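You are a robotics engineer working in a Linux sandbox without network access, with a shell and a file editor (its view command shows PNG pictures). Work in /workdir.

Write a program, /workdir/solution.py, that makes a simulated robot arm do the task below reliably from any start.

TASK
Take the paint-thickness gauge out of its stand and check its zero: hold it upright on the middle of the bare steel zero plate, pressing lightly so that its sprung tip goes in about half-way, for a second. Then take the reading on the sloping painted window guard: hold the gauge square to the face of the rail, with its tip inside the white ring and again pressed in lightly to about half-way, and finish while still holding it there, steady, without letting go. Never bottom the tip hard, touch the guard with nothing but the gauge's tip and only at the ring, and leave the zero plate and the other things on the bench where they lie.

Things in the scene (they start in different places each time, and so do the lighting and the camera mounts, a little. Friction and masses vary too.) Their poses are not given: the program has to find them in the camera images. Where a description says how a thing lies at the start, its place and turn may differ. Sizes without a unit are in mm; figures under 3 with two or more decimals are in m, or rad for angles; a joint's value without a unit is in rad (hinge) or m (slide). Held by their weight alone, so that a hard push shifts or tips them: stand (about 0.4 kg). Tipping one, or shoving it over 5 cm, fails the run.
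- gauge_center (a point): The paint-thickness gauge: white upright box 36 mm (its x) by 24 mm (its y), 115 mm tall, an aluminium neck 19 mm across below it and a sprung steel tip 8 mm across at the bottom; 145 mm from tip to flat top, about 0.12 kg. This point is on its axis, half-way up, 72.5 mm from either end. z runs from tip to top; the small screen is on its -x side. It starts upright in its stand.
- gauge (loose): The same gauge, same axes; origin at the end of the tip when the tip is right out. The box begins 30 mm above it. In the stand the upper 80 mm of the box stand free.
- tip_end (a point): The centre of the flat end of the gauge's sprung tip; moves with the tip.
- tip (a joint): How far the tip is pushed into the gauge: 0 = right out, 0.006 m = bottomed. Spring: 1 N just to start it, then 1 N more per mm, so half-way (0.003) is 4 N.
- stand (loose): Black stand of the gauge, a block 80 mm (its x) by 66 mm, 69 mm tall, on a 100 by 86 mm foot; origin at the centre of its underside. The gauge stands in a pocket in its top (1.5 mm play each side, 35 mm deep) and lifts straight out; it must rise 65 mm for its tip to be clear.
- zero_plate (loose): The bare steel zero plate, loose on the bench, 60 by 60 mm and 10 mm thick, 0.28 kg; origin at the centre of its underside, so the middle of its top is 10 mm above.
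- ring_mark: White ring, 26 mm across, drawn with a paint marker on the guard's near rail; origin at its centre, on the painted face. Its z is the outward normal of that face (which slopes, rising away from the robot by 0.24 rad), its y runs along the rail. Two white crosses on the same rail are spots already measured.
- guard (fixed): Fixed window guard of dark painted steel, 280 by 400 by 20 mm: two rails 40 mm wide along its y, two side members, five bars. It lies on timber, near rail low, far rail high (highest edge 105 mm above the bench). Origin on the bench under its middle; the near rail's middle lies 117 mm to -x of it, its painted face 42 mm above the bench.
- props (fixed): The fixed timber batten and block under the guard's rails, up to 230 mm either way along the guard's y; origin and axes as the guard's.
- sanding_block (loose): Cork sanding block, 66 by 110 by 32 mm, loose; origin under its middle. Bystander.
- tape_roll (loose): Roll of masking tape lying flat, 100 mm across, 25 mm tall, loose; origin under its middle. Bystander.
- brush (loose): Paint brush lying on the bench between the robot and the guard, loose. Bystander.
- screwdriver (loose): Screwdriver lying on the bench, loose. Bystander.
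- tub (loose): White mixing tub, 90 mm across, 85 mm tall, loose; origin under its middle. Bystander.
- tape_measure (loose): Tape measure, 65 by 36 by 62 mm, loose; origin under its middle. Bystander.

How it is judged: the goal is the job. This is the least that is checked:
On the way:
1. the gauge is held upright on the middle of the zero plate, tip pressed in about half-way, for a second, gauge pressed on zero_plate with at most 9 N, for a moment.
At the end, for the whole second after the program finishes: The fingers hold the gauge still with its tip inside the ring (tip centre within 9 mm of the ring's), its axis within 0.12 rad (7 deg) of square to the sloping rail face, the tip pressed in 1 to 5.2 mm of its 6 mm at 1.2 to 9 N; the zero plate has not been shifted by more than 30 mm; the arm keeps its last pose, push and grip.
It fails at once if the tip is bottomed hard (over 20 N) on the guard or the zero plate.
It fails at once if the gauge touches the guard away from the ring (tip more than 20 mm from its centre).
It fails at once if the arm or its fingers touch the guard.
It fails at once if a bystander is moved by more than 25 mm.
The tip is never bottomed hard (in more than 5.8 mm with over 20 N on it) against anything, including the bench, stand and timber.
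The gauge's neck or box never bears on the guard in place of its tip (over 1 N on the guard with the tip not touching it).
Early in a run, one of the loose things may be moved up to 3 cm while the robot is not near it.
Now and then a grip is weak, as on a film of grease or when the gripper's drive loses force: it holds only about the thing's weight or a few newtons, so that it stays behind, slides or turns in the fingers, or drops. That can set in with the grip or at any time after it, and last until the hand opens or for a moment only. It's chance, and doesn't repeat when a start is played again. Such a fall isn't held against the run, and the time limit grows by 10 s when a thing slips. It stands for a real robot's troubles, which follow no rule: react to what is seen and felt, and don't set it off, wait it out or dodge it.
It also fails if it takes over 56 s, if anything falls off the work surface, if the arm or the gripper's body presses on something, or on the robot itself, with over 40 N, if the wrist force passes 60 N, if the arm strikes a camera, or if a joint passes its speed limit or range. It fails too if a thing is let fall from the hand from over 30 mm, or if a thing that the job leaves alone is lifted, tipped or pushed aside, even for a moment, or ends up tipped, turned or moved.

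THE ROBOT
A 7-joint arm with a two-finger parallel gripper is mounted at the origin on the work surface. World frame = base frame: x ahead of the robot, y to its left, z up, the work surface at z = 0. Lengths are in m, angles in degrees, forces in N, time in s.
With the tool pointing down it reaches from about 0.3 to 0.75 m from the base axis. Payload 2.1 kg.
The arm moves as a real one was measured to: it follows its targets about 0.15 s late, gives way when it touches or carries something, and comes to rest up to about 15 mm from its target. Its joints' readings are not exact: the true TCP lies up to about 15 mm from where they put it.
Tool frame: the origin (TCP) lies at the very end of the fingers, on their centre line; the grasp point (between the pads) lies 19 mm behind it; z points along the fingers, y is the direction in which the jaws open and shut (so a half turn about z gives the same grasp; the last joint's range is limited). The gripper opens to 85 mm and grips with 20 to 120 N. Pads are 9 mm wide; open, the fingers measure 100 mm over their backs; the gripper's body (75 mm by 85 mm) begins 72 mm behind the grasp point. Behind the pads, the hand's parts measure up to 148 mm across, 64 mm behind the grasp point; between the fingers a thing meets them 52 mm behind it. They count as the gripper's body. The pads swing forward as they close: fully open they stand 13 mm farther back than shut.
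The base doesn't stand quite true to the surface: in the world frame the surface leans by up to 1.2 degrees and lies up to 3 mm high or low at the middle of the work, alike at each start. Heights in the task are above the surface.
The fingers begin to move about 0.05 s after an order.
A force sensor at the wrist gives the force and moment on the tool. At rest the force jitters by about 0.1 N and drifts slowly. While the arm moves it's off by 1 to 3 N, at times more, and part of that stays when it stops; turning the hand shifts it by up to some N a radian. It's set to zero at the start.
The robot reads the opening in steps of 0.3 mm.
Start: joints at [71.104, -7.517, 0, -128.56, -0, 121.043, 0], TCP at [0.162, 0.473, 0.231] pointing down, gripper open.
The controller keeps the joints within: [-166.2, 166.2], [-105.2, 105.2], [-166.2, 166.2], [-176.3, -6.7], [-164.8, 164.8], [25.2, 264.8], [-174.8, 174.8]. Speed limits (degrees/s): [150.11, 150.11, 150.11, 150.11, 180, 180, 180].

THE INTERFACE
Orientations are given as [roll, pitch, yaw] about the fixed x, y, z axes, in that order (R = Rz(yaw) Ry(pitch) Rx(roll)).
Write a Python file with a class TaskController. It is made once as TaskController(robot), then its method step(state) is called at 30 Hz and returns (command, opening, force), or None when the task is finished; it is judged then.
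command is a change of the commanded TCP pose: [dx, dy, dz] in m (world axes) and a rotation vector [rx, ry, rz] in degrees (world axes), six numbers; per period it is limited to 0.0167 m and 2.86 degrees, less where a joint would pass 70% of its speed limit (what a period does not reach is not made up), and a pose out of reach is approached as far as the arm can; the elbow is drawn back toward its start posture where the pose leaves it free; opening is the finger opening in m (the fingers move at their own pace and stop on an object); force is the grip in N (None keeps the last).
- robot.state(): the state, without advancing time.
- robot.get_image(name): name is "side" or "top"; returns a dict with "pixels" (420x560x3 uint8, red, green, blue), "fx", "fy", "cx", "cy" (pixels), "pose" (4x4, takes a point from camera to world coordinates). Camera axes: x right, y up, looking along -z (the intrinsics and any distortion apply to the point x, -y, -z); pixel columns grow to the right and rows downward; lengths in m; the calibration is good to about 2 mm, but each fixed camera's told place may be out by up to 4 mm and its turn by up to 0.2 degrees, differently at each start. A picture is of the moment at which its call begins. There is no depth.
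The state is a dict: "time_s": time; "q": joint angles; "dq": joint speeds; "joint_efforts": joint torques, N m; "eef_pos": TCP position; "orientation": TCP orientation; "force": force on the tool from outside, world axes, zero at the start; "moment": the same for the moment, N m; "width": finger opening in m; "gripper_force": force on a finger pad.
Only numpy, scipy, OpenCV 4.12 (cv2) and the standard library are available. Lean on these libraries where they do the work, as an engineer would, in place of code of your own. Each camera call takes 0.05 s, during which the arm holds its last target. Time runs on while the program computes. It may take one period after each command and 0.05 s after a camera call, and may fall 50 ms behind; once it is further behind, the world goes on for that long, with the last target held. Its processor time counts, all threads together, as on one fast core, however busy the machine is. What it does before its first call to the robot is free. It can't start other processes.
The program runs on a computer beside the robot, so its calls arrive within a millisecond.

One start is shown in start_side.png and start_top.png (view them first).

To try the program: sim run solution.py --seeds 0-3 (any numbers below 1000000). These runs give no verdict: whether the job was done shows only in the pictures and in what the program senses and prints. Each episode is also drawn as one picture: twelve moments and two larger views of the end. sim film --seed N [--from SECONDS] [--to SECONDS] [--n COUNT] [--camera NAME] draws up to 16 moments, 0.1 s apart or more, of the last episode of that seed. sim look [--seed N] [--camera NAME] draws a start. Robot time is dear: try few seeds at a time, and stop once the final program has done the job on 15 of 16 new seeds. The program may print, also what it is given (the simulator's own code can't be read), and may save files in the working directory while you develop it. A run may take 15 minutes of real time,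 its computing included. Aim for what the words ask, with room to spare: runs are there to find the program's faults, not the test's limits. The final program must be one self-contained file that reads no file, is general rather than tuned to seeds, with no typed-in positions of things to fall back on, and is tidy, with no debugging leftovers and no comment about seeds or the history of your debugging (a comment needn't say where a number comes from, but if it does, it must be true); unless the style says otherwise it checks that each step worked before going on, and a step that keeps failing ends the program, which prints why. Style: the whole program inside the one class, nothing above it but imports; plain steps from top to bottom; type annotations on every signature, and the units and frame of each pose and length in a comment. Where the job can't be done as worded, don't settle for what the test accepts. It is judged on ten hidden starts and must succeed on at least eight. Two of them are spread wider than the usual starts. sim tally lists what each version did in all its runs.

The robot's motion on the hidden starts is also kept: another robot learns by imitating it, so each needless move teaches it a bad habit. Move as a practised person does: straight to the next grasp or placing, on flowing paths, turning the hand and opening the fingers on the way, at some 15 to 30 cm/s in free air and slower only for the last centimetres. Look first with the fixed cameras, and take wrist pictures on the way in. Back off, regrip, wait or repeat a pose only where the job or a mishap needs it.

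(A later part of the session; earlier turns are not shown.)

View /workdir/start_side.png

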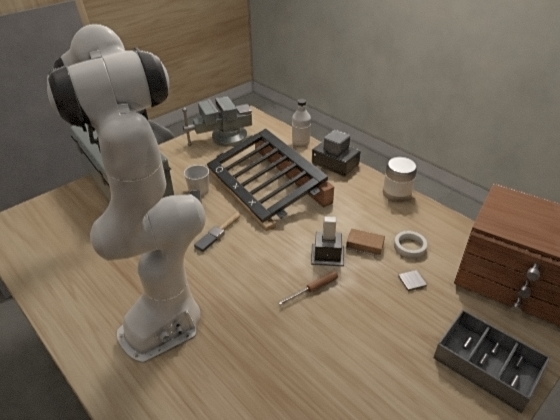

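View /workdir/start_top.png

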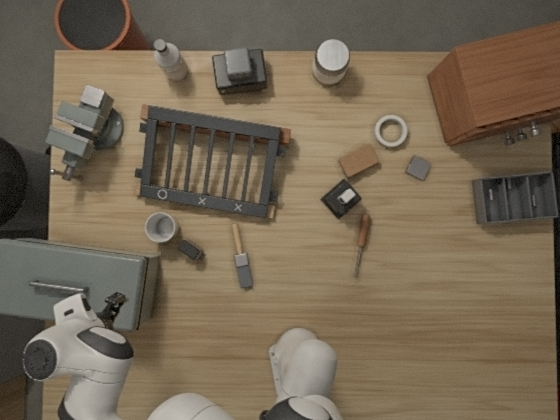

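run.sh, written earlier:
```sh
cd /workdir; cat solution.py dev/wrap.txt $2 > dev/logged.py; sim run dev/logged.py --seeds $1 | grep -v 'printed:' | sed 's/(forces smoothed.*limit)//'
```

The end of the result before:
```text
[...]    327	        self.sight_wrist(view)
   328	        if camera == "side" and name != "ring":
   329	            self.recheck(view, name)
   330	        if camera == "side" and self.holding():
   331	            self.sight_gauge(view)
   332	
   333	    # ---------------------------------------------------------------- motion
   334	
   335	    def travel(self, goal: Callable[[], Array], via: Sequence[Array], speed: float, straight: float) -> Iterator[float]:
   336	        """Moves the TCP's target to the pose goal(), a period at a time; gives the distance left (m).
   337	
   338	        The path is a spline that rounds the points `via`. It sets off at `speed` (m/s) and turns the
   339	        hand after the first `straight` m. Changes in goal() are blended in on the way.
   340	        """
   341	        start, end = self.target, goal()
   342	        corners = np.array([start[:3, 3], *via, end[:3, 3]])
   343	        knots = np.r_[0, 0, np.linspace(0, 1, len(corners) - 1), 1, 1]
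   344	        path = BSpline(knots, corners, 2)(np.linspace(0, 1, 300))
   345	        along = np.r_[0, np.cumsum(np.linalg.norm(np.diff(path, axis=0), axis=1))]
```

```bash
cd /workdir && cat -n solution.py | sed -n 1,380p
```

```bash
cd /workdir && cat -n solution.py | sed -n 381,800p; cat dev/run.sh; ls dev
```

```text
     1	from collections import deque
     2	from typing import Any, Callable, Generator, Iterator, Optional, Sequence
     3	
     4	import cv2
     5	import numpy as np
     6	from scipy.interpolate import BSpline
     7	from scipy.linalg import block_diag
     8	from scipy.optimize import approx_fprime
     9	from scipy.spatial.transform import Rotation
    10	
    11	
    12	class TaskController:
    13	    """Takes the gauge from its stand, zeroes it on the plate and holds it on the ring.
    14	
    15	    The joint readings and the told camera poses are each out by about as much as the ring allows.
    16	    So a Kalman filter estimates those errors together with the places of the things, from edge
    17	    fits of the things, of the wrist and of the held gauge, and from where the tip touches.
    18	
    19	    Lengths are in m, angles in rad, forces in N, times in s. A pose is a 4x4 matrix from a thing's
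    20	    own frame to the world frame, and a point is in the world frame, unless a comment says otherwise.
    21	    A twist is a shift and a rotation vector (m, rad; world axes) about the origin of a pose.
    22	    """
    23	
    24	    Array = np.ndarray
    25	    View = dict[str, Any]                      # a picture, its camera, and the joint readings at that moment
    26	    Steps = Generator[None, None, Any]         # yields once per control period
    27	    Outline = Callable[[View, Array], Array]   # (view, pose) -> visible edges: n pieces of 4 points
    28	
    29	    # Shapes, as boxes (low corner, high corner; m) in each thing's own frame.
    30	    STAND = [((-.050, -.043, 0), (.050, .043, .006)), ((-.040, -.033, .006), (.040, .033, .069))]
    31	    STOWED = [((-.018, -.012, .069), (.018, .012, .149))]  # the gauge's free part, stand frame
    32	    PLATE = [((-.030, -.030, 0), (.030, .030, .010))]
    33	    # The guard's frame here lies in its painted face, at the middle of the near rail.
    34	    GUARD = [((-.02, -.2, -.02), (.02, .2, 0)), ((.22, -.2, -.02), (.26, .2, 0)),
    35	             ((.02, -.2, -.02), (.22, -.17, 0)), ((.02, .17, -.02), (.22, .2, 0))]
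    36	    SLOPE = 0.24                                              # rad, of the guard's face
    37	    HEIGHT = {"stand": 0.0, "plate": 0.0, "ring": 0.042}      # m above the bench, of each origin
    38	    SEATED = 0.004                                            # m, tip above the bench in the stand
    39	    PADS = 0.019                                              # m, from the TCP back to the grasp point
    40	    GRASP = 0.104                                             # m, from the gauge's tip up to the grasp point
    41	    GRIP = 60.0                                               # N
    42	    HALF_WAY, PUSH = 0.003, 4.0                               # m the tip is to go in, N that takes
    43	
    44	    # The arm: link length (m), offset (m) and sine of the twist of each joint (modified DH).
    45	    LINKS = [(0, .333, 0), (0, 0, -1), (0, .316, 1), (.0825, 0, 1), (-.0825, .384, -1), (0, 0, 1), (.088, 0, 1)]
    46	    TOOL = 0.2984                                             # m, from the last joint to the TCP
    47	    CAP = (-0.0007, 0.0004, -0.072)     # m, centre of the wrist's dark cap; last joint's frame at angle 0
    48	    CAP_TILT, CAP_RADIUS = -0.18, 0.0335                      # rad about that frame's y, m
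    49	    LAG = 0.155                                               # s, of the arm behind its targets
    50	    USUAL_ERROR = np.repeat([0.022, 0.06], 3)                 # twist; the arm follows more closely than this
    51	    STICTION = np.radians([0, 0, 0, 0, 0.85, 0.7, 1.1])       # rad, joint error that friction holds
    52	
    53	    # What the filter estimates.
    54	    JOINTS = slice(0, 7)                                      # rad, true angles less readings
    55	    CAMERA = {"top": slice(7, 13), "side": slice(13, 19)}     # twist from the told pose to the true one
    56	    BENCH = slice(19, 22)                                     # height at (0.5, 0) in m; slopes along x, y
    57	    PLACE = {"stand": slice(22, 24), "plate": slice(24, 26), "ring": slice(26, 28)}  # m, world x and y
    58	    HOLD = slice(28, 32)                # gauge in the hand: shift (m, its own axes), turn about the jaws (rad)
    59	
    60	    def __init__(self, robot: Any) -> None:
    61	        cv2.setNumThreads(1)
    62	        self.robot = robot
    63	        self.x = np.zeros(32)
    64	        self.x[self.JOINTS] = [0, .0026, .0068, -.0055, .0108, -.0062, 0]  # calibrated means for this arm
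    65	        self.x[self.BENCH] = [-.0033, -.010, .008]                      # and for its bench
    66	        spread = np.r_[[.003] * 7, ([.0023] * 3 + [.002] * 3) * 2, .0015, .004, .003, [.05] * 6, [.001] * 4]
    67	        self.cov = np.diag(spread ** 2)
    68	        self.yaw: dict[str, float] = {}                       # rad, of each thing about world z
    69	        self.wood: dict[str, self.Array] = {}                 # the bench's brightness and warmth, per camera
    70	        self.backdrop: dict[str, self.Array] = {}             # the first pictures, the gauge blacked out
    71	        self.guard = np.eye(4)                                # pose of the guard
    72	        self.half = np.array([.018, .012])                    # m, half sizes of the gauge's box: across and along the jaws
    73	        self.state = robot.state()
    74	        self.dt = 1 / 30
    75	        self.target = self.hand()                             # pose wanted of the true TCP
    76	        self.sent = self.links(np.radians(self.state["q"]))[-1]   # pose the robot has been told
    77	        self.past = deque([(self.state["time_s"], self.target)], maxlen=12)
    78	        self.forces = deque(maxlen=20)                        # the last wrist forces, world axes
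    79	        self.trim = np.zeros(6)                               # twist that cancels the arm's steady error
    80	        self.slack = np.zeros(7)                              # rad, lead that takes up the joints' friction
    81	        self.servo = 1.0                                      # 0 freezes trim and slack
    82	        self.opening = 0.085                                  # m
    83	        self.turn = 0.0                                       # rad, of the gauge about the normal of its spot
    84	        self.script = self.job()
    85	
    86	    def step(self, state: dict[str, Any]) -> Optional[tuple[Array, float, float]]:
    87	        self.dt = min(max(state["time_s"] - self.state["time_s"], 1 / 30), 0.1)
    88	        self.state = state
    89	        self.forces.append(np.array(state["force"]))
    90	        try:
    91	            next(self.script)
    92	        except StopIteration:
    93	            return None
    94	        except RuntimeError as why:
    95	            print(f"Stopped: {why}")
    96	            return None
    97	        return self.command(), self.opening, self.GRIP
    98	
    99	    # ---------------------------------------------------------------- the job
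   100	
   101	    def job(self) -> Steps:
   102	        self.survey()
   103	        yield
   104	        zeroed = False
   105	        for attempt in range(4):                               # a new try whenever the grip is lost
   106	            fallen = (yield from self.seek()) if attempt else None
   107	            if not (yield from self.pick(fallen)):
   108	                continue
   109	            zeroed = zeroed or (yield from self.measure("plate", 1.15, 0.010))
   110	            if zeroed and (yield from self.measure("ring", 0.8, 0.006)):
   111	                return
   112	        raise RuntimeError("the fingers keep losing the gauge")
   113	
   114	    def survey(self) -> None:
   115	        """Finds the stand, the plate and the ring in both fixed cameras."""
   116	        views = self.shoot("top"), self.shoot("side")
   117	        for name, find in (("ring", self.find_ring), ("stand", self.find_stand), ("plate", self.find_plate)):
   118	            fits = find(*views)
   119	            self.x[self.PLACE[name]] = fits[0][0][:2, 3]
   120	            self.yaw[name] = float(np.mean([self.heading(pose) for pose, _ in fits]))
   121	            for view, (pose, score) in zip(views, fits):
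   122	                if score > 0.25:
   123	                    self.sight(view, lambda x: self.thing(name, x), pose, 0.3)
   124	        self.backdrop = {view["name"]: view["colour"].copy() for view in views}
   125	        outline = self.project(views[1], self.box_edges(views[1], self.thing("stand", self.x), self.STOWED))
   126	        cv2.fillConvexPoly(self.backdrop["side"], cv2.convexHull(np.rint(outline).astype(np.int32).reshape(-1, 2)), 0)
   127	
   128	    def seek(self) -> Steps:
   129	        """After a lost grip: the gauge's pose if it lies on the bench, None if it is still in its stand."""
   130	        self.target = self.hand()
   131	        yield from self.open(0.066)
   132	        if self.over_stand() and self.hand()[2, 3] < 0.125:    # too low for it to have left the pocket
   133	            return None
   134	        for _ in range(20):                                    # let it come to rest
   135	            yield
   136	        for camera in ("side", "top"):
   137	            fallen = self.find_fallen(self.shoot(camera))
   138	            if fallen is not None:
   139	                return fallen
   140	        if not self.over_stand():
   141	            raise RuntimeError("the gauge has dropped and does not lie in sight on the bench")
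   142	        return None
   143	
   144	    def pick(self, fallen: Optional[Array]) -> Steps:
   145	        """Grips the gauge in its stand, or lying at the pose `fallen`. True if it is held."""
   146	        def seat(x: np.ndarray) -> np.ndarray:
   147	            return self.thing("stand", x) @ self.pose((0, 0, self.SEATED)) if fallen is None else fallen
   148	
   149	        def grasp() -> np.ndarray:
   150	            return seat(self.x) @ np.linalg.inv(self.held(self.x))
   151	
   152	        self.x[self.HOLD] = 0 if fallen is None else self.leaning_hold(fallen)
   153	        self.opening = 2 * self.half[1] + 0.036
   154	        here, there = self.target[:3, 3], grasp()[:3, 3]
   155	        if fallen is not None:
   156	            via, looks = [np.r_[here[:2], .19], np.r_[there[:2], .19], there + [0, 0, .05]], []
   157	        elif self.over_stand():
   158	            via, looks = [np.r_[there[:2], here[2]]], [(.06, "side")]
   159	        else:
   160	            middle = (here + there + [0, 0, .13]) / 2
   161	            middle[:2] *= max(1.0, 0.44 / np.linalg.norm(middle[:2]))  # swing clear of the robot's base
   162	            via = [middle, there + [0, 0, .13], there + [0, 0, .05]]
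   163	            looks = [(.16, "side"), (.11, "top"), (.06, "side"), (.035, "top")]
   164	        for left in self.travel(grasp, via, 0.08, 0.0):
   165	            if looks and left < looks[0][0]:
   166	                self.look(looks.pop(0)[1], "stand")
   167	            yield
   168	        for _ in range(25):                                    # off-centre jaws would push the stand
   169	            miss = self.twist(self.hand(), grasp())[:3]
   170	            if abs(miss @ self.target[:3, 1]) < 0.002 and np.linalg.norm(miss) < 0.007:
   171	                break
   172	            yield
   173	        if not (yield from self.close()):
   174	            return False
   175	        # The pads centre the gauge between them; otherwise it sits in the hand as it stood in the stand.
   176	        self.forget(self.HOLD, [.01, .0003, .01, .008])
   177	        self.correct(lambda x: (np.linalg.inv(seat(x)) @ self.gauge(self.joints(), x))[:3] @ [0, 0, .06, 1] - [0, 0, .06],
   178	                     [.0012, .003, .0007])
   179	        return True
   180	
   181	    def leaning_hold(self, fallen: Array) -> Array:
   182	        """A hold on the lying gauge, the hand leaning toward its top so that it can be stood on its tip."""
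   183	        blocks = [(self.guard, np.array([.12, 0, -.05]), (.14, .225, .05)),  # pose, middle and half sizes (m)
   184	                  (self.thing("stand", self.x), np.array([0, 0, .035]), (.05, .043, .035))]
   185	        up = np.sign(fallen[2, 0])
   186	        for lean in np.radians([45, 35, 25, 15, 8]):
   187	            x = self.x.copy()
   188	            rise = 0.007 + self.PADS * np.cos(lean) - self.half[0]  # m, grasp point over the axis: fingertips off the bench
   189	            x[self.HOLD] = [-up * rise, 0, 0, -up * (np.pi / 2 - lean)]
   190	            hand = fallen @ np.linalg.inv(self.held(x))
   191	            clear = all(np.linalg.norm(np.maximum(np.abs((np.linalg.inv(pose) @ hand @ [0, 0, -back, 1])[:3] - middle) - half, 0)) > girth
   192	                        for pose, middle, half in blocks for back, girth in ((.02, .042), (.08, .06), (.15, .055)))
   193	            if clear and 0.33 < np.linalg.norm((hand @ [0, 0, -self.TOOL, 1])[:2]) < 0.76:
   194	                return x[self.HOLD]
   195	        raise RuntimeError("the gauge has dropped where the hand cannot take it safely")
   196	
   197	    def measure(self, name: str, seconds: float, tolerance: float) -> Steps:
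   198	        """Presses the tip on the plate or the ring, within `tolerance` (m) of its middle. False if the grip is lost."""
   199	        heading = self.heading(self.gauge(self.joints(), self.x))
   200	        if abs(self.x[self.HOLD][3]) > 0.6:                    # a leaning hand leans across the arm's reach
   201	            bearing = np.arctan2(*self.x[self.PLACE[name]][::-1])
   202	            heading = bearing + np.copysign(np.pi / 2, np.sin(heading - bearing))
   203	        elif name == "ring":
   204	            heading = self.yaw[name]
   205	        self.turn = heading - self.yaw[name]
   206	        for _ in range(3):
   207	            if not (yield from self.carry(name)) or not (yield from self.press(name, seconds)):
   208	                return False
   209	            weak = self.state["gripper_force"] < self.GRIP / 2 or self.x[self.HOLD][2] > 0.008
   210	            if weak and name == "plate":                       # a fresh grip, while the gauge stands on its tip
   211	                yield from self.open(2 * self.half[1] + 0.022)
   212	                if not (yield from self.close()):
   213	                    return False
   214	                self.forget(self.HOLD, [.003, .0003, .003, .03])
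   215	            self.sight_gauge(self.shoot("side"))
   216	            miss = np.linalg.inv(self.spot(name, self.x)) @ self.gauge(self.joints(), self.x)
   217	            if np.linalg.norm(miss[:2, 3]) < tolerance and miss[2, 2] > np.cos(0.08):
   218	                return True
   219	        raise RuntimeError(f"the gauge will not stay square on the middle of the {name}")
   220	
   221	    def carry(self, name: str) -> Steps:
   222	        """Lifts the gauge straight up and brings its tip to just over the plate or ring. False if the grip is lost."""
   223	        start = self.target = self.hand()
   224	        here, there = start[:3, 3], self.hover(name)[:3, 3]
   225	        up, out = np.array([0, 0, 1.0]), self.spot(name, self.x)[:3, 2]
   226	        stowed = self.over_stand()
   227	        if np.linalg.norm(here - there) < 0.04:
   228	            lift, via = 0.008, [here + .018 * out, there + .012 * out]
   229	        else:
   230	            lift = 0.078 if stowed else 0.065
   231	            via = [here + (lift - .03) * up, np.r_[here[:2], max(here[2] + lift + .04, .195)], there + .095 * out, there + .025 * out]
   232	        looks = [(.08, "side"), (.035, "top"), (.015, "side")]
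   233	        for left in self.travel(lambda: self.hover(name), via, 0.035, lift):
   234	            risen = self.hand()[2, 3] - here[2]
   235	            if not self.holding():
   236	                return False
   237	            if stowed and risen < 0.03 and self.state["gripper_force"] < self.GRIP / 2:
   238	                yield from self.put_back(start)
   239	                return False
   240	            if left < 0.04 and self.push(out, list(self.forces)) > 4:  # the gauge has slid down and is there
   241	                self.target = self.hand()
   242	                break
   243	            if stowed and risen > 0.055:                       # has it come along, and will its tip clear?
   244	                stowed = False
   245	                self.sight_gauge(self.shoot("side"))
   246	            elif looks and left < looks[0][0] and not stowed:
   247	                self.look(looks.pop(0)[1], name)
   248	            yield
   249	        return True
   250	
   251	    def press(self, name: str, seconds: float) -> Steps:
   252	        """Lowers the tip, pushes it half-way in and keeps it there for `seconds`. False if the grip is lost.
   253	
   254	        In a weak grip the gauge slides up between the pads until the hand itself bears on its top.
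   255	        """
   256	        def gap(x: np.ndarray) -> np.ndarray:
   257	            return (np.linalg.inv(self.spot(name, x)) @ self.gauge(self.joints(), x))[2:3, 3] + self.HALF_WAY
   258	
   259	        normal = self.spot(name, self.x)[:3, 2]
   260	        free = list(self.forces)                               # wrist forces from before the touch
   261	        rest, steady, eased, until = gap(self.x)[0], 0.0, False, self.state["time_s"] + 9
   262	        while steady < seconds and self.holding():
   263	            height, push = gap(self.x)[0], self.push(normal, free)
   264	            if height < -0.05 or self.state["time_s"] > until:
   265	                raise RuntimeError(f"no steady push on the {name}")
   266	            steady += self.dt
   267	            if abs(push - self.PUSH) > 0.7 or abs(height - rest) > 0.001:
   268	                steady, rest = 0.0, height
   269	            shift = normal * np.clip(0.0065 * (push - self.PUSH), -0.016, 0.016) * self.dt
   270	            if push > self.PUSH - 0.2 and not eased:           # drop the lead that overcame friction, or the arm creeps on
   271	                shift, eased = normal * 0.0018, True
   272	            self.servo = float(push < 1.2)
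   273	            if self.servo:
   274	                free.append(self.forces[-1])
   275	                aside = self.twist(self.target, self.hover(name))[:3]
   276	                shift += (aside - normal * (aside @ normal)) * 4 * self.dt
   277	            self.target = self.moved(self.target, np.r_[shift, 0, 0, 0])
   278	            yield
   279	        self.servo = 1.0
   280	        if not self.holding():
   281	            return False
   282	        if abs(gap(self.x)[0]) > 0.005:
   283	            self.forget(self.HOLD, [.002, .0003, .03, .04])
   284	        self.correct(gap, [.001])
   285	        return True
   286	
   287	    def put_back(self, start: Array) -> Steps:
   288	        """Lowers the gauge, still in its pocket, until it stands there or the TCP is back at the pose `start`."""
   289	        free = list(self.forces)
   290	        while self.target[2, 3] > start[2, 3] and self.push(np.array([0, 0, 1.0]), free) < 4:
   291	            self.target = self.moved(self.target, np.array([0, 0, -0.04 * self.dt, 0, 0, 0]))
   292	            yield
   293	        self.target = self.hand()
   294	
   295	    def open(self, width: float) -> Steps:
   296	        """Opens the fingers to `width` (m)."""
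   297	        self.opening = width
   298	        for _ in range(30):
   299	            if self.state["width"] > width - 0.015:
   300	                return
   301	            yield
   302	        raise RuntimeError("the fingers do not open")
   303	
   304	    def close(self) -> Steps:
   305	        """Closes the fingers gently. True if they hold the gauge firmly."""
   306	        for _ in range(36):
   307	            self.opening = max(self.opening - 0.1 * self.dt, 0.0)
   308	            yield
   309	            if self.opening < 2 * self.half[1] - 0.009 and self.state["gripper_force"] > self.GRIP / 2:
   310	                self.opening = 0.0
   311	                return self.holding()
   312	        return False
   313	
   314	    def holding(self) -> bool:
   315	        return self.opening == 0 and abs(self.state["width"] - 2 * self.half[1]) < 0.006
   316	
   317	    def over_stand(self) -> bool:
   318	        return bool(np.linalg.norm(self.hand()[:2, 3] - self.x[self.PLACE["stand"]]) < 0.05)
   319	
   320	    def push(self, direction: Array, free: list[Array]) -> float:
   321	        """The force (N) along `direction`, over what the drifting sensor read in the readings `free`."""
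   322	        return float((np.mean(list(self.forces)[-3:], axis=0) - np.median(free[-17:-4], axis=0)) @ direction)
   323	
   324	    def look(self, camera: str, name: str) -> None:
   325	        """A picture on the way to the thing `name`: of the wrist and, from the side, of the thing and the gauge."""
   326	        view = self.shoot(camera)
   327	        self.sight_wrist(view)
   328	        if camera == "side" and name != "ring":
   329	            self.recheck(view, name)
   330	        if camera == "side" and self.holding():
   331	            self.sight_gauge(view)
   332	
   333	    # ---------------------------------------------------------------- motion
   334	
   335	    def travel(self, goal: Callable[[], Array], via: Sequence[Array], speed: float, straight: float) -> Iterator[float]:
   336	        """Moves the TCP's target to the pose goal(), a period at a time; gives the distance left (m).
   337	
   338	        The path is a spline that rounds the points `via`. It sets off at `speed` (m/s) and turns the
   339	        hand after the first `straight` m. Changes in goal() are blended in on the way.
   340	        """
   341	        start, end = self.target, goal()
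   342	        corners = np.array([start[:3, 3], *via, end[:3, 3]])
   343	        knots = np.r_[0, 0, np.linspace(0, 1, len(corners) - 1), 1, 1]
   344	        path = BSpline(knots, corners, 2)(np.linspace(0, 1, 300))
   345	        along = np.r_[0, np.cumsum(np.linalg.norm(np.diff(path, axis=0), axis=1))]
   346	        length, turn = along[-1], self.twist(start, end)[3:]
   347	        span = max(length - straight - 0.04, length / 2)       # m of the path over which the hand turns
   348	        cruise = min(0.29, 0.13 + 0.3 * length, 0.85 * span / (np.linalg.norm(turn * [1.7, 1.7, 1]) + 1e-6))  # m/s
   349	        done, drift = 0.0, np.zeros(6)
   350	        while done < length:
   351	            limits = np.array([cruise, speed + 3.0 * done, 0.014 + 2.5 * (length - done)])
   352	            done = min(done + self.dt * np.sum(limits ** -4) ** -0.25, length)
   353	            share = np.clip((done - straight) / span, 0, 1)
   354	            drift += (self.twist(end, goal()) - drift) * min(6 * self.dt, 1)
   355	            point = np.array([np.interp(done, along, axis) for axis in path.T])
   356	            planned = np.r_[point - start[:3, 3], turn * share ** 2 * (3 - 2 * share)]
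   357	            self.target = self.moved(self.moved(start, planned), drift)
   358	            yield length - done
   359	
   360	    def command(self) -> Array:
   361	        """The change of the told pose (m, degrees; world axes) that makes the true TCP follow the target."""
   362	        now = self.state["time_s"]
   363	        frames = self.links(self.joints() + self.x[self.JOINTS])
   364	        axes, origins = frames[:7, :3, 2], frames[:7, :3, 3]
   365	        jacobian = np.vstack([np.cross(axes, frames[-1, :3, 3] - origins).T, axes.T])
   366	        inverse = np.linalg.pinv(jacobian)
   367	        advance = self.twist(self.past[-1][1], self.target)
   368	        self.past.append((now + 1 / 30, self.target))
   369	        times = [time for time, _ in self.past]
   370	        index = np.interp(now - self.LAG, times, range(len(times)))
   371	        before, after = self.past[int(index)][1], self.past[int(np.ceil(index))][1]
   372	        error = self.twist(frames[-1], self.moved(before, self.twist(before, after) * (index % 1)))
   373	        slow = 1 / (1 + (np.linalg.norm(advance[:3]) / self.dt / 0.08) ** 4)  # errors at speed pass by themselves
   374	        self.trim = np.clip(self.trim + self.dt * (self.servo * slow * 2.5 * error - (1 - slow) * self.trim), -0.04, 0.04)
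   375	        lead = self.servo * inverse @ (6.0 * advance + 2.5 * self.dt * error)
   376	        self.slack = np.clip(self.slack + lead, -self.STICTION, self.STICTION)
   377	        excess = error - np.clip(error, -self.USUAL_ERROR, self.USUAL_ERROR)  # motion the controller has cut short
   378	        self.sent = self.moved(self.sent, -3.0 * self.dt * excess)
   379	        wanted = self.moved(self.target, self.trim + jacobian @ (self.slack - self.x[self.JOINTS]))
   380	        change = self.twist(self.sent, wanted)
```

```text
   381	        change /= max(1.0, np.linalg.norm(change[:3]) / 0.0165, np.linalg.norm(change[3:]) / 0.049)
   382	        self.sent = self.moved(self.sent, change)
   383	        return np.r_[change[:3], np.degrees(change[3:])]
   384	
   385	    # ---------------------------------------------------------------- where things are, for an estimate x
   386	
   387	    def joints(self) -> Array:
   388	        return np.radians(self.state["q"])
   389	
   390	    def links(self, angles: Array) -> Array:
   391	        """Poses of the seven joints and of the TCP."""
   392	        frames, frame = [], np.eye(4)
   393	        for (a, d, lean), c, s in zip(self.LINKS, np.cos(angles), np.sin(angles)):
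   394	            flat = 1 - abs(lean)
   395	            frame = frame @ [[c, -s, 0, a], [s * flat, c * flat, -lean, -lean * d],
   396	                             [s * lean, c * lean, flat, flat * d], [0, 0, 0, 1]]
   397	            frames.append(frame)
   398	        return np.array(frames + [frame @ self.pose((0, 0, self.TOOL))])
   399	
   400	    def hand(self) -> Array:
   401	        """Pose of the true TCP now."""
   402	        return self.links(self.joints() + self.x[self.JOINTS])[-1]
   403	
   404	    def held(self, x: Array) -> Array:
   405	        """Pose of the gauge in the tool frame."""
   406	        shift, turn = x[self.HOLD][:3], x[self.HOLD][3]
   407	        return np.diag([1, -1, -1, 1]) @ self.pose((0, 0, self.PADS), pitch=turn) @ self.pose(shift - [0, 0, self.GRASP])
   408	
   409	    def gauge(self, readings: Array, x: Array) -> Array:
   410	        return self.links(readings + x[self.JOINTS])[-1] @ self.held(x)
   411	
   412	    def bench(self, place: Array, x: Array) -> float:
   413	        """Height (m, world z) of the bench at world x and y."""
   414	        return float(x[self.BENCH] @ [1, place[0] - 0.5, place[1]])
   415	
   416	    def thing(self, name: str, x: Array) -> Array:
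   417	        """Pose of the stand, the plate or the ring."""
   418	        place = x[self.PLACE[name]]
   419	        return self.pose((*place, self.bench(place, x) + self.HEIGHT[name]), self.yaw[name],
   420	                         -self.SLOPE if name == "ring" else 0.0)
   421	
   422	    def spot(self, name: str, x: Array) -> Array:
   423	        """Pose of the gauge when its tip just touches the middle of the plate or the ring."""
   424	        return self.thing(name, x) @ self.pose((0, 0, 0.010 if name == "plate" else 0.0), self.turn)
   425	
   426	    def hover(self, name: str) -> Array:
   427	        """Pose of the TCP that holds the tip 9 mm over that spot."""
   428	        return self.spot(name, self.x) @ self.pose((0, 0, 0.009)) @ np.linalg.inv(self.held(self.x))
   429	
   430	    # ---------------------------------------------------------------- the filter
   431	
   432	    def correct(self, residual: Callable[[Array], Array], noise: Sequence[float]) -> bool:
   433	        """Kalman update toward residual(x) = 0. An outlier is refused."""
   434	        error = residual(self.x)
   435	        slope = np.atleast_2d(approx_fprime(self.x, residual, 1e-6))
   436	        weight = np.linalg.inv(slope @ self.cov @ slope.T + np.diag(np.square(noise)))
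   437	        if error @ weight @ error > 20:
   438	            return False
   439	        gain = self.cov @ slope.T @ weight
   440	        self.x = self.x - gain @ error
   441	        self.cov = self.cov - gain @ slope @ self.cov
   442	        return True
   443	
   444	    def forget(self, part: slice, spread: Sequence[float]) -> None:
   445	        self.cov[part, :] = self.cov[:, part] = 0
   446	        self.cov[part, part] = np.diag(np.square(spread))
   447	
   448	    def sight(self, view: View, model: Callable[[Array], Array], fitted: Array, noise: float, axes: int = 2) -> None:
   449	        """Tells the filter that the origin of the pose model(x) shows where that of `fitted` does.
   450	
   451	        `noise` is in pixels; with axes=1 only the pixel column counts.
   452	        """
   453	        pixel = self.project(view, fitted[:3, 3])
   454	
   455	        def residual(x: np.ndarray) -> np.ndarray:
   456	            camera = self.moved(view["told"], x[self.CAMERA[view["name"]]])
   457	            return (self.project({**view, "pose": camera}, model(x)[:3, 3]) - pixel)[:axes]
   458	
   459	        self.correct(residual, [noise] * axes)
   460	        view["pose"] = self.moved(view["told"], self.x[self.CAMERA[view["name"]]])
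   461	
   462	    def sight_wrist(self, view: View) -> None:
   463	        """Measures the arm's error on the wrist's dark cap and, from the side, on the gripper's collar."""
   464	        def cap(x: np.ndarray) -> np.ndarray:
   465	            angles = np.r_[(view["q"] + x[self.JOINTS])[:6], 0]
   466	            return self.links(angles)[6] @ self.pose(self.CAP, pitch=self.CAP_TILT)
   467	
   468	        def rim(_: dict, pose: np.ndarray) -> np.ndarray:
   469	            angle = np.linspace(0, 2 * np.pi, 80, endpoint=False).reshape(20, 4, 1)
   470	            return pose[:3, 3] + self.CAP_RADIUS * (np.cos(angle) * pose[:3, 0] + np.sin(angle) * pose[:3, 1])
   471	
   472	        def collar(x: np.ndarray) -> np.ndarray:
   473	            return self.links(view["q"] + x[self.JOINTS])[6] @ self.pose((0, 0, 0.14))
   474	
   475	        def flanks(_: dict, pose: np.ndarray) -> np.ndarray:
   476	            return self.cylinder_edges(view, pose, 0.0363, -0.015, 0.02)
   477	
   478	        self.cov[self.JOINTS, self.JOINTS] += np.eye(7) * 0.0004 ** 2
   479	        right, up = np.c_[view["pose"][:3, :2].T, np.zeros((2, 3))]
   480	        fitted, score = self.fit(view, rim, cap(self.x), [(right * .014, 12), (up * .014, 12)])
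   481	        if score > 0.42:
   482	            self.sight(view, cap, fitted, 0.4)
   483	        if view["name"] == "side":
   484	            fitted, score = self.fit(view, flanks, collar(self.x), [(right * .007, 8)])
   485	            if score > 0.4:
   486	                self.sight(view, collar, fitted, 0.5, axes=1)
   487	
   488	    def sight_gauge(self, view: View) -> None:
   489	        """Measures where the held gauge is, also if it has slid or turned between the pads."""
   490	        pose = self.gauge(view["q"], self.x)
   491	        shift = self.x[self.HOLD][:3]
   492	        trials = np.stack(np.meshgrid(np.arange(-.054, .015, .002) - shift[2], np.arange(-.36, .37, .04), (-.0025, 0, .0025)),
   493	                          axis=-1).reshape(-1, 3)             # further slide (m), further turn (rad), m across the picture
   494	        pivot = [0, 0, self.GRASP] - shift                     # m, gauge frame
   495	
   496	        def place(points: np.ndarray) -> np.ndarray:
   497	            x, y, z = (points - pivot).T
   498	            z, c, s = z + trials[:, :1], np.cos(trials[:, 1:2]), np.sin(trials[:, 1:2])
   499	            turned = np.stack([c * x + s * z, y + 0 * z, c * z - s * x], axis=-1) + pivot
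   500	            return turned @ pose[:3, :3].T + pose[:3, 3] + trials[:, 2:, None] * view["pose"][:3, 0]
   501	
   502	        scores = self.likeness(view, (view["pose"][:3, 3] - pose[:3, 3]) @ pose[:3, :3], place)
   503	        near = (np.abs(trials[:, :2]) < (.0055, .05)).all(axis=1)
   504	        slipped = scores.max() > max(scores[near].max() + 0.2, 0.5)
   505	        if slipped:
   506	            near = (np.abs(trials - trials[scores.argmax()])[:, :2] < (.0055, .05)).all(axis=1)
   507	        weights = near * np.exp((scores - scores.max()) / 0.05)
   508	        if scores[near].max() < 0.4:
   509	            return
   510	        seen = np.average(place(np.array([[0, 0, 0.06]]))[:, 0], axis=0, weights=weights)
   511	        if slipped:
   512	            self.x[self.HOLD][2:] += np.average(trials[:, :2], axis=0, weights=weights)
   513	            self.forget(self.HOLD, [.002, .0003, .003, .03])
   514	        self.sight(view, lambda x: self.gauge(view["q"], x) @ self.pose((0, 0, 0.06)), self.pose(seen), 0.6)
   515	
   516	    def likeness(self, view: View, eye: Array, place: Callable[[Array], Array]) -> Array:
   517	        """How much the picture looks like the gauge, for each way in which place() puts its points in the world.
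   518	
   519	        `eye` is the camera's place in the gauge frame (m). The two faces toward it should be plain and
   520	        unlike the backdrop at the bottom, with a dark seam above that; one may show the dark screen.
   521	        """
   522	        rows = (.036, .043, .050, .057, .064, .067, .073, .079)  # m along the gauge: five plain, three at the seam
   523	        (x, y), (wide, deep) = np.sign(eye[:2]) * self.half, self.half - 0.004
   524	        points = ([(x, u, z) for z in rows for u in (-deep, 0, deep)] + [(u, y, z) for z in rows for u in (-wide, 0, wide)]
   525	                  + [(x, u, z) for z in (.104, .114, .124, .134, .142) for u in (-.004, 0, .004)])
   526	        pixels = self.project(view, place(np.array(points)))
   527	        colour = self.sample(view["colour"], pixels).reshape(len(pixels), -1, 3, 2)
   528	        behind = self.sample(self.backdrop["side"], pixels).reshape(colour.shape)
   529	        shade = np.clip((colour * behind).sum(axis=-1) / (np.square(behind).sum(axis=-1) + 1e-6), 0.65, 1.05)
   530	
   531	        def unlike(difference: np.ndarray) -> np.ndarray:
   532	            square = np.square(difference).sum(axis=-1)
   533	            return (square / (square + 0.07 ** 2)).mean(axis=(1, 2))
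   534	
   535	        shares, scores = np.abs(eye[:2]) * self.half[::-1] / (np.abs(eye[:2]) @ self.half[::-1]), 0.0
   536	        for share, first in zip(shares, (0, 8)):
   537	            plain = slice(first, first + 5)
   538	            paint = colour[:, plain].mean(axis=(1, 2), keepdims=True)
   539	            light = colour[..., 0].mean(axis=2) / (paint[:, :, 0, 0] + 1e-6)
   540	            below, seam, above = light[:, first + 5:first + 8].T
   541	            marks = 3 * np.clip(np.minimum(below, above + 0.08) - seam, 0, 0.15) * np.exp(-((below - 1) / 0.2) ** 2)
   542	            if first == 0:
   543	                marks += 1.25 * np.clip(light[:, [16, 20]].min(axis=1) - light[:, 17:20].max(axis=1), 0, 0.4)
   544	            fit = unlike(colour[:, plain] - shade[:, plain, :, None] * behind[:, plain]) - unlike(colour[:, plain] - paint)
   545	            scores = scores + share * (fit + marks) * np.clip((paint[:, 0, 0, 0] - 0.3) / 0.15, 0, 1)
   546	        return scores
   547	
   548	    def recheck(self, view: View, name: str) -> None:
   549	        """Follows the stand or the plate if it has been moved since it was last seen."""
   550	        boxes, enough = (self.STAND + self.STOWED, 0.32) if name == "stand" else (self.PLATE, 0.38)
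   551	        before = self.thing(name, self.x)
   552	        fitted, score = self.fit_flat(view, boxes, before, 0.036, 0.3)
   553	        _, unmoved = self.fit_flat(view, boxes, before, 0.0006, 0.02)
   554	        if score > max(unmoved + 0.06, enough):                # a half-hidden thing fits about as well nearby
   555	            self.yaw[name] += self.twist(before, fitted)[5]
   556	            self.forget(self.PLACE[name], [0.05, 0.05])
   557	            self.sight(view, lambda x: self.thing(name, x), fitted, 0.3)
   558	
   559	    # ---------------------------------------------------------------- finding things
   560	
   561	    def find_ring(self, top: View, side: View) -> list[tuple[Array, float]]:
   562	        """The ring's pose and the guard's edge score, for each camera."""
   563	        cell = 0.006
   564	        grid = self.grid((0.2, 1.0), (-0.4, 0.7), cell)
   565	        grey, found = self.plan(top, self.grey(top["colour"]), grid, 0.07), []
   566	        for yaw in np.radians(np.arange(-45, 46, 3)):
   567	            inner, frame, outer = (self.patch(.136 + m, .2 + m, yaw, cell, 46) for m in (-.035, 0, .02))
   568	            score = self.average(grey, frame - inner) - (self.average(grey, inner) + self.average(grey, outer - frame)) / 2
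   569	            found.append((score.max(), yaw, grid.reshape(-1, 3)[score.argmax()]))
   570	        _, yaw, centre = max(found, key=lambda entry: entry[0])
   571	        guess = self.pose(centre, yaw) @ self.pose((-.117, 0, self.HEIGHT["ring"]), pitch=-self.SLOPE)
   572	        fits = self.fit_both(top, side, self.GUARD, guess, 0.05)
   573	        if fits[0][1] + fits[1][1] < 0.55:
   574	            raise RuntimeError("the guard was not found")
   575	        self.guard = fits[0][0]
   576	        # A ring is brighter than the paint on either side of its line nearly all round; a cross is not.
   577	        rail = self.grid((-.006, .0065), (-.185, .185), 0.001).reshape(-1, 3)  # m, guard frame
   578	        angle = np.linspace(0, 2 * np.pi, 16, endpoint=False)
   579	        spokes = np.c_[np.cos(angle), np.sin(angle), 0 * angle]
   580	        scores = []
   581	        for view, (pose, _) in zip((top, side), fits):
   582	            inside, line, outside = (
   583	                self.sample(view["light"], self.project(view, (rail[:, None] + radius * spokes) @ pose[:3, :3].T + pose[:3, 3]))
   584	                for radius in (.005, .0125, .018))
   585	            contrast = np.sort(line - (inside + np.median(outside, axis=1, keepdims=True)) / 2, axis=1)
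   586	            scores.append(np.maximum(contrast[:, 1:11].mean(axis=1), 0))
   587	        both = scores[0] + scores[1]
   588	        if both.max() < 0.05:
   589	            raise RuntimeError("the ring was not found")
   590	        near = np.linalg.norm(rail - rail[both.argmax()], axis=1) < 0.007
   591	        rings = []
   592	        for own, (pose, match) in zip(scores, fits):
   593	            clear = own[near].max() > min(0.08, both.max() / 3)  # glare may hide it from one camera
   594	            score = near * (own if clear else both)
   595	            centre = np.average(rail, axis=0, weights=np.maximum(score - 0.5 * score.max(), 0))
   596	            rings.append((pose @ self.pose(centre), match * clear))
   597	        return rings
   598	
   599	    def find_stand(self, top: View, side: View) -> list[tuple[Array, float]]:
   600	        """The stand's pose and edge score for each camera: a white top over a dark block."""
   601	        cell = 0.004
   602	        grid = self.grid((0.2, 0.85), (-0.65, 0.45), cell)
   603	        radius = np.hypot(*np.mgrid[-23:24, -23:24]) * cell
   604	        score = -self.average(self.plan(top, self.grey(top["colour"]), grid, 0.03), (radius > .076) & (radius < .092))
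   605	        for view in (top, side):
   606	            white, dark = (self.grey(view["colour"]) * np.clip(3 * part, 0, 1) for part in (view["light"] - .55, .85 - view["light"]))
   607	            score += self.average(self.plan(view, white, grid, 0.149), radius < .01)
   608	            score += self.average(self.plan(view, dark, grid, 0.069), (radius > .02) & (radius < .034))
   609	            score += self.average(self.plan(view, dark, grid, 0.02), radius < .038)
   610	        boxes, found = self.STAND + self.STOWED, []
   611	        for point in self.peaks(score, grid, 4):
   612	            guess, _ = max((self.fit_flat(top, boxes, self.pose(point, yaw), 0.014, 0.14)
   613	                            for yaw in np.radians(np.arange(-90, 90, 15))), key=lambda fit: fit[1])
   614	            found.append(self.fit_both(top, side, boxes, guess, 0.06))
   615	            if found[-1][0][1] + found[-1][1][1] > 0.75:
   616	                break
   617	        fits = max(found, key=lambda pair: pair[0][1] + pair[1][1])
   618	        if fits[0][1] + fits[1][1] < 0.6:
   619	            raise RuntimeError("the gauge's stand was not found")
   620	        return fits
   621	
   622	    def find_plate(self, top: View, side: View) -> list[tuple[Array, float]]:
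   623	        """The plate's pose and edge score for each camera: a grey square with wood all round."""
   624	        cell = 0.004
   625	        grid = self.grid((0.2, 0.85), (-0.65, 0.45), cell)
   626	        grey = sum(share * self.plan(view, self.grey(view["colour"]), grid, 0.008) for view, share in ((top, .6), (side, .4)))
   627	        yaws, scores = np.radians(np.arange(0, 90, 15)), []
   628	        for yaw in yaws:
   629	            core, inner, edge, outer = (self.patch(.03 + m, .03 + m, yaw, cell, 17) for m in (-.014, -.002, .004, .016))
   630	            scores.append(self.average(grey, inner - 0.8 * core) - self.average(grey, outer - edge))
   631	        found = []
   632	        for point in self.peaks(np.max(scores, axis=0), grid, 3):
   633	            here = np.array(scores)[:, (grid == point).all(axis=-1)]
   634	            fits = self.fit_both(top, side, self.PLATE, self.pose(point, yaws[here.argmax()]), 0.16)
   635	            found.append((here.max() + fits[0][1] + fits[1][1] / 2, fits))
   636	        score, fits = max(found, key=lambda entry: entry[0])
   637	        if score < 0.9:
   638	            raise RuntimeError("the zero plate was not found")
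   639	        return fits
   640	
   641	    def find_fallen(self, view: View) -> Optional[Array]:
   642	        """Pose of the gauge lying on the bench, its y level, or None. Sets self.half to suit the side it lies on."""
   643	        cell = 0.004
   644	        grid = self.grid((0.2, 0.8), (-0.6, 0.55), cell)
   645	        change = np.linalg.norm((view["colour"] - self.backdrop[view["name"]]) * np.float32([1, 2]), axis=-1)
   646	        new = self.plan(view, np.clip(4 * change, 0, 1) * self.grey(view["colour"]) * (view["light"] > 0.8), grid, 0.02)
   647	        yaws, scores = np.radians(np.arange(0, 180, 12)), []
   648	        for yaw in yaws:
   649	            inner, edge, outer = (self.patch(.055 + m, .012 + m, yaw, cell, 26) for m in (0, .022, .036))
   650	            scores.append(self.average(new, inner) - self.average(new, outer - edge))
   651	        for point in self.peaks(np.max(scores, axis=0), grid, 2):
   652	            here = np.array(scores)[:, (grid == point).all(axis=-1)]
   653	            found = []
   654	            for heading in yaws[here.argmax()] + np.array([0, np.pi]):
   655	                for half in (np.array([.018, .012]), np.array([.012, .018])):
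   656	                    parts = (half, .030, .145), (half + .0003, .0705, .0755), (np.array([.008, .008]), .006, .030)
   657	                    boxes = [((*-size, low), (*size, high)) for size, low, high in parts]  # box, seam and neck
   658	                    middle = np.r_[point[:2], self.bench(point[:2], self.x) + half[0]]
   659	                    pose = self.pose(middle, heading, np.pi / 2) @ self.pose((0, 0, -.0875))
   660	                    for reach, turn in ((0.02, 0.16), (0.005, 0.04)):
   661	                        pose, score = self.fit_flat(view, boxes, pose, reach, turn)
   662	                    found.append((score, pose, half))
   663	            score, pose, half = max(found, key=lambda entry: entry[0])
   664	            if here.max() > 0.7 and score > 0.37:
   665	                self.half = half
   666	                across = np.cross([0, 0, 1], pose[:3, 3])      # of the two like grips, the one that turns the wrist less
   667	                return pose if pose[:3, 1] @ across > 0 else pose @ self.pose((0, 0, 0), np.pi)
   668	        return None
   669	
   670	    # ---------------------------------------------------------------- edge fitting
   671	
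   672	    def fit(self, view: View, outline: Outline, pose: Array, moves: Sequence[tuple[Array, int]]) -> tuple[Array, float]:
   673	        """The pose near `pose` whose outline lies best on the picture's edges, and its score (0 to 1).
   674	
   675	        Each move is a twist and a count: that many steps are tried either way, up to the whole twist.
   676	        A second, finer pass follows.
   677	        """
   678	        coarse = [(twist / count, count) for twist, count in moves]
   679	        for stage in (coarse, [(twist / 3, 4) for twist, _ in coarse]):
   680	            edges = outline(view, pose)
   681	            pixels, middles = self.project(view, edges), edges.mean(axis=1)
   682	            run = pixels[:, -1] - pixels[:, 0]
   683	            length = np.linalg.norm(run, axis=1) + 1e-9
   684	            across = run[:, ::-1] * [-1, 1] / length[:, None]
   685	            twists = np.array([twist for twist, _ in stage])
   686	            nudged = middles + twists[:, None, :3] + np.cross(twists[:, None, 3:], middles - pose[:3, 3])
   687	            rate = ((self.project(view, nudged) - self.project(view, middles)) * across).sum(axis=-1)
   688	            trials = np.stack(np.meshgrid(*[np.arange(-n, n + 1) for _, n in stage]), axis=-1).reshape(-1, len(stage))
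   689	            shifts = np.rint(trials @ rate * 8).astype(int)    # eighths of a pixel, across each edge
   690	            reach = np.abs(shifts).max()
   691	            offsets = np.arange(-reach - 5, reach + 6) / 8
   692	            lines = (pixels[:, :, None] + offsets[:, None] * across[:, None, None]).reshape(-1, len(offsets), 2)
   693	            profile = self.sample(view["colour"], lines).reshape(len(edges), 4, -1, 2).mean(axis=1)
   694	            contrast = np.linalg.norm(profile[:, 10:] - profile[:, :-10], axis=-1)
   695	            weight = np.minimum(length, 5)
   696	            scores = (contrast / (contrast + 0.25))[np.arange(len(edges)), shifts + reach] @ weight / weight.sum()
   697	            near = np.abs(trials - trials[scores.argmax()]).max(axis=1) <= 3
   698	            best = np.average(trials, axis=0, weights=near * np.exp((scores - scores.max()) / 0.003))
   699	            pose = self.moved(pose, best @ twists)
   700	        return pose, float(scores.max())
   701	
   702	    def fit_flat(self, view: View, boxes: Sequence, pose: Array, reach: float, turn: float) -> tuple[Array, float]:
   703	        """Fits a thing that rests on the bench, within `reach` (m) and `turn` (rad) of `pose`."""
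   704	        unit, count = np.eye(6), max(round(reach / 0.0025), 1)
   705	        moves = [(unit[0] * reach, count), (unit[1] * reach, count), (unit[5] * turn, 4)]
   706	        return self.fit(view, lambda v, p: self.box_edges(v, p, boxes), pose, moves)
   707	
   708	    def fit_both(self, top: View, side: View, boxes: Sequence, pose: Array, turn: float) -> list[tuple[Array, float]]:
   709	        from_top = self.fit_flat(top, boxes, pose, 0.015, turn)
   710	        return [from_top, self.fit_flat(side, boxes, from_top[0], 0.022, turn / 3)]
   711	
   712	    def box_edges(self, view: View, pose: Array, boxes: Sequence) -> Array:
   713	        """The edges of `boxes` that the camera can see."""
   714	        pieces = []
   715	        for box in np.array(boxes, dtype=float):
   716	            for axis, size in enumerate(box[1] - box[0]):
   717	                if size < 0.011:
   718	                    continue
   719	                count = 4 * int(np.clip(round(size / 0.014), 1, 8))
   720	                points = np.empty((4, count, 3))
   721	                points[..., axis] = box[0, axis] + size * (0.05 + 0.9 * (np.arange(count) + 0.5) / count)
   722	                points[..., axis - 1] = box[[0, 0, 1, 1], axis - 1, None]
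   723	                points[..., axis - 2] = box[[0, 1, 0, 1], axis - 2, None]
   724	                pieces.append(points.reshape(-1, 4, 3))
   725	        edges, solid = np.concatenate(pieces), np.array(boxes, dtype=float)
   726	        middles = edges.mean(axis=1)[:, None]
   727	        rays = (view["pose"][:3, 3] - pose[:3, 3]) @ pose[:3, :3] - middles
   728	        low, high = (solid[:, 0] + 2e-4 - middles) / rays, (solid[:, 1] - 2e-4 - middles) / rays
   729	        enter, leave = np.minimum(low, high).max(axis=-1), np.maximum(low, high).min(axis=-1)
   730	        return edges[~(leave > np.maximum(enter, 0)).any(axis=1)] @ pose[:3, :3].T + pose[:3, 3]
   731	
   732	    def cylinder_edges(self, view: View, pose: Array, radius: float, low: float, high: float) -> Array:
   733	        """The two flanks of a cylinder that runs from `low` to `high` (m) along the pose's z."""
   734	        aside = np.cross(pose[:3, 2], view["pose"][:3, 3] - pose[:3, 3])
   735	        aside *= radius / np.linalg.norm(aside)
   736	        axis = pose[:3, 3] + np.linspace(low, high, 4 * int(np.ceil((high - low) / 0.012))).reshape(-1, 4, 1) * pose[:3, 2]
   737	        return np.concatenate([axis - aside, axis + aside])
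   738	
   739	    # ---------------------------------------------------------------- pictures
   740	
   741	    def shoot(self, name: str) -> View:
   742	        """A picture with its brightness and warmth (red less blue) as shares of the wooden bench's."""
   743	        readings = np.radians(self.robot.state()["q"])
   744	        view = dict(self.robot.get_image(name), name=name, q=readings)
   745	        colour = cv2.transform(view["pixels"].astype(np.float32), np.array([[1 / 3, 1 / 3, 1 / 3], [1, 0, -1]]))
   746	        if name not in self.wood:
   747	            self.wood[name] = np.median(colour[120:300:3, 180:450:3], axis=(0, 1))
   748	        view["colour"] = cv2.transform(colour, np.diag([1.0, 0.6] / self.wood[name]))
   749	        view["light"] = np.ascontiguousarray(view["colour"][..., 0])
   750	        view["told"] = np.array(view["pose"])
   751	        view["pose"] = self.moved(view["told"], self.x[self.CAMERA[name]])
   752	        return view
   753	
   754	    def grey(self, colour: Array) -> Array:
   755	        """1 for a neutral colour, 0 for one as warm as the wood."""
   756	        return np.clip(2 - colour[..., 1] / np.maximum(colour[..., 0], 0.75) / 0.24, 0, 1)
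   757	
   758	    def project(self, view: View, points: Array) -> Array:
   759	        """Pixel column and row of world points."""
   760	        local = (points - view["pose"][:3, 3]) @ view["pose"][:3, :3]
   761	        return local[..., :2] / local[..., 2:] * [-view["fx"], view["fy"]] + [view["cx"], view["cy"]]
   762	
   763	    def sample(self, image: Array, pixels: Array) -> Array:
   764	        return cv2.remap(image, pixels.astype(np.float32), None, cv2.INTER_LINEAR, borderMode=cv2.BORDER_REPLICATE)
   765	
   766	    def grid(self, xs: tuple[float, float], ys: tuple[float, float], cell: float) -> Array:
   767	        x, y = np.meshgrid(np.arange(*xs, cell), np.arange(*ys, cell), indexing="ij")
   768	        return np.stack([x, y, 0 * x], axis=-1)
   769	
   770	    def plan(self, view: View, image: Array, grid: Array, height: float) -> Array:
   771	        """The image as a map of the level plane at `height` (m, world z)."""
   772	        return self.sample(image, self.project(view, grid + [0, 0, height]))
   773	
   774	    def patch(self, half_x: float, half_y: float, yaw: float, cell: float, cells: int) -> Array:
   775	        """Mask of a turned rectangle (half sizes in m), `cells` map cells either way from its middle."""
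   776	        x, y = np.mgrid[-cells:cells + 1, -cells:cells + 1] * cell
   777	        c, s = np.cos(yaw), np.sin(yaw)
   778	        return np.clip(0.5 - np.maximum(abs(c * x + s * y) - half_x, abs(c * y - s * x) - half_y) / cell, 0, 1)
   779	
   780	    def average(self, image: Array, mask: Array) -> Array:
   781	        return cv2.filter2D(image, -1, (mask / mask.sum()).astype(np.float32))
   782	
   783	    def peaks(self, score: Array, grid: Array, count: int) -> list[Array]:
   784	        """The best-scoring map points within the arm's reach, 6 cm or more apart."""
   785	        score, points = np.where(np.linalg.norm(grid, axis=-1) < 0.82, score, -np.inf), []
   786	        for _ in range(count):
   787	            points.append(grid.reshape(-1, 3)[score.argmax()])
   788	            score[np.linalg.norm(grid - points[-1], axis=-1) < 0.06] = -np.inf
   789	        return points
   790	
   791	    # ---------------------------------------------------------------- poses
   792	
   793	    def pose(self, point: Sequence[float], yaw: float = 0.0, pitch: float = 0.0) -> Array:
   794	        """The pose at `point`, turned by Rz(yaw) Ry(pitch)."""
   795	        c, s, cp, sp = np.cos(yaw), np.sin(yaw), np.cos(pitch), np.sin(pitch)
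   796	        return np.array([[c * cp, -s, c * sp, point[0]], [s * cp, c, s * sp, point[1]],
   797	                         [-sp, 0, cp, point[2]], [0, 0, 0, 1]])
   798	
   799	    def heading(self, pose: Array) -> float:
   800	        """The turn (rad) about world z of a pose whose y is about level."""
cd /workdir; cat solution.py dev/wrap.txt $2 > dev/logged.py; sim run dev/logged.py --seeds $1 | grep -v 'printed:' | sed 's/(forces smoothed.*limit)//'
ba.py
ba2.py
ba3.py
ba4.py
ba5.py
c2.py
cap.py
capfit.py
common.py
e2.py
ends.py
exp1.py
exp2.py
face.py
fal.py
fr.py
gv.py
inj.cfg
inj.txt
log.py
logged.py
nz.py
off.py
pr.py
rc.py
run.sh
show.py
sysid.py
t1.py
t2.py
t3.py
trk.py
vis.py
wrap.txt
z.py
```

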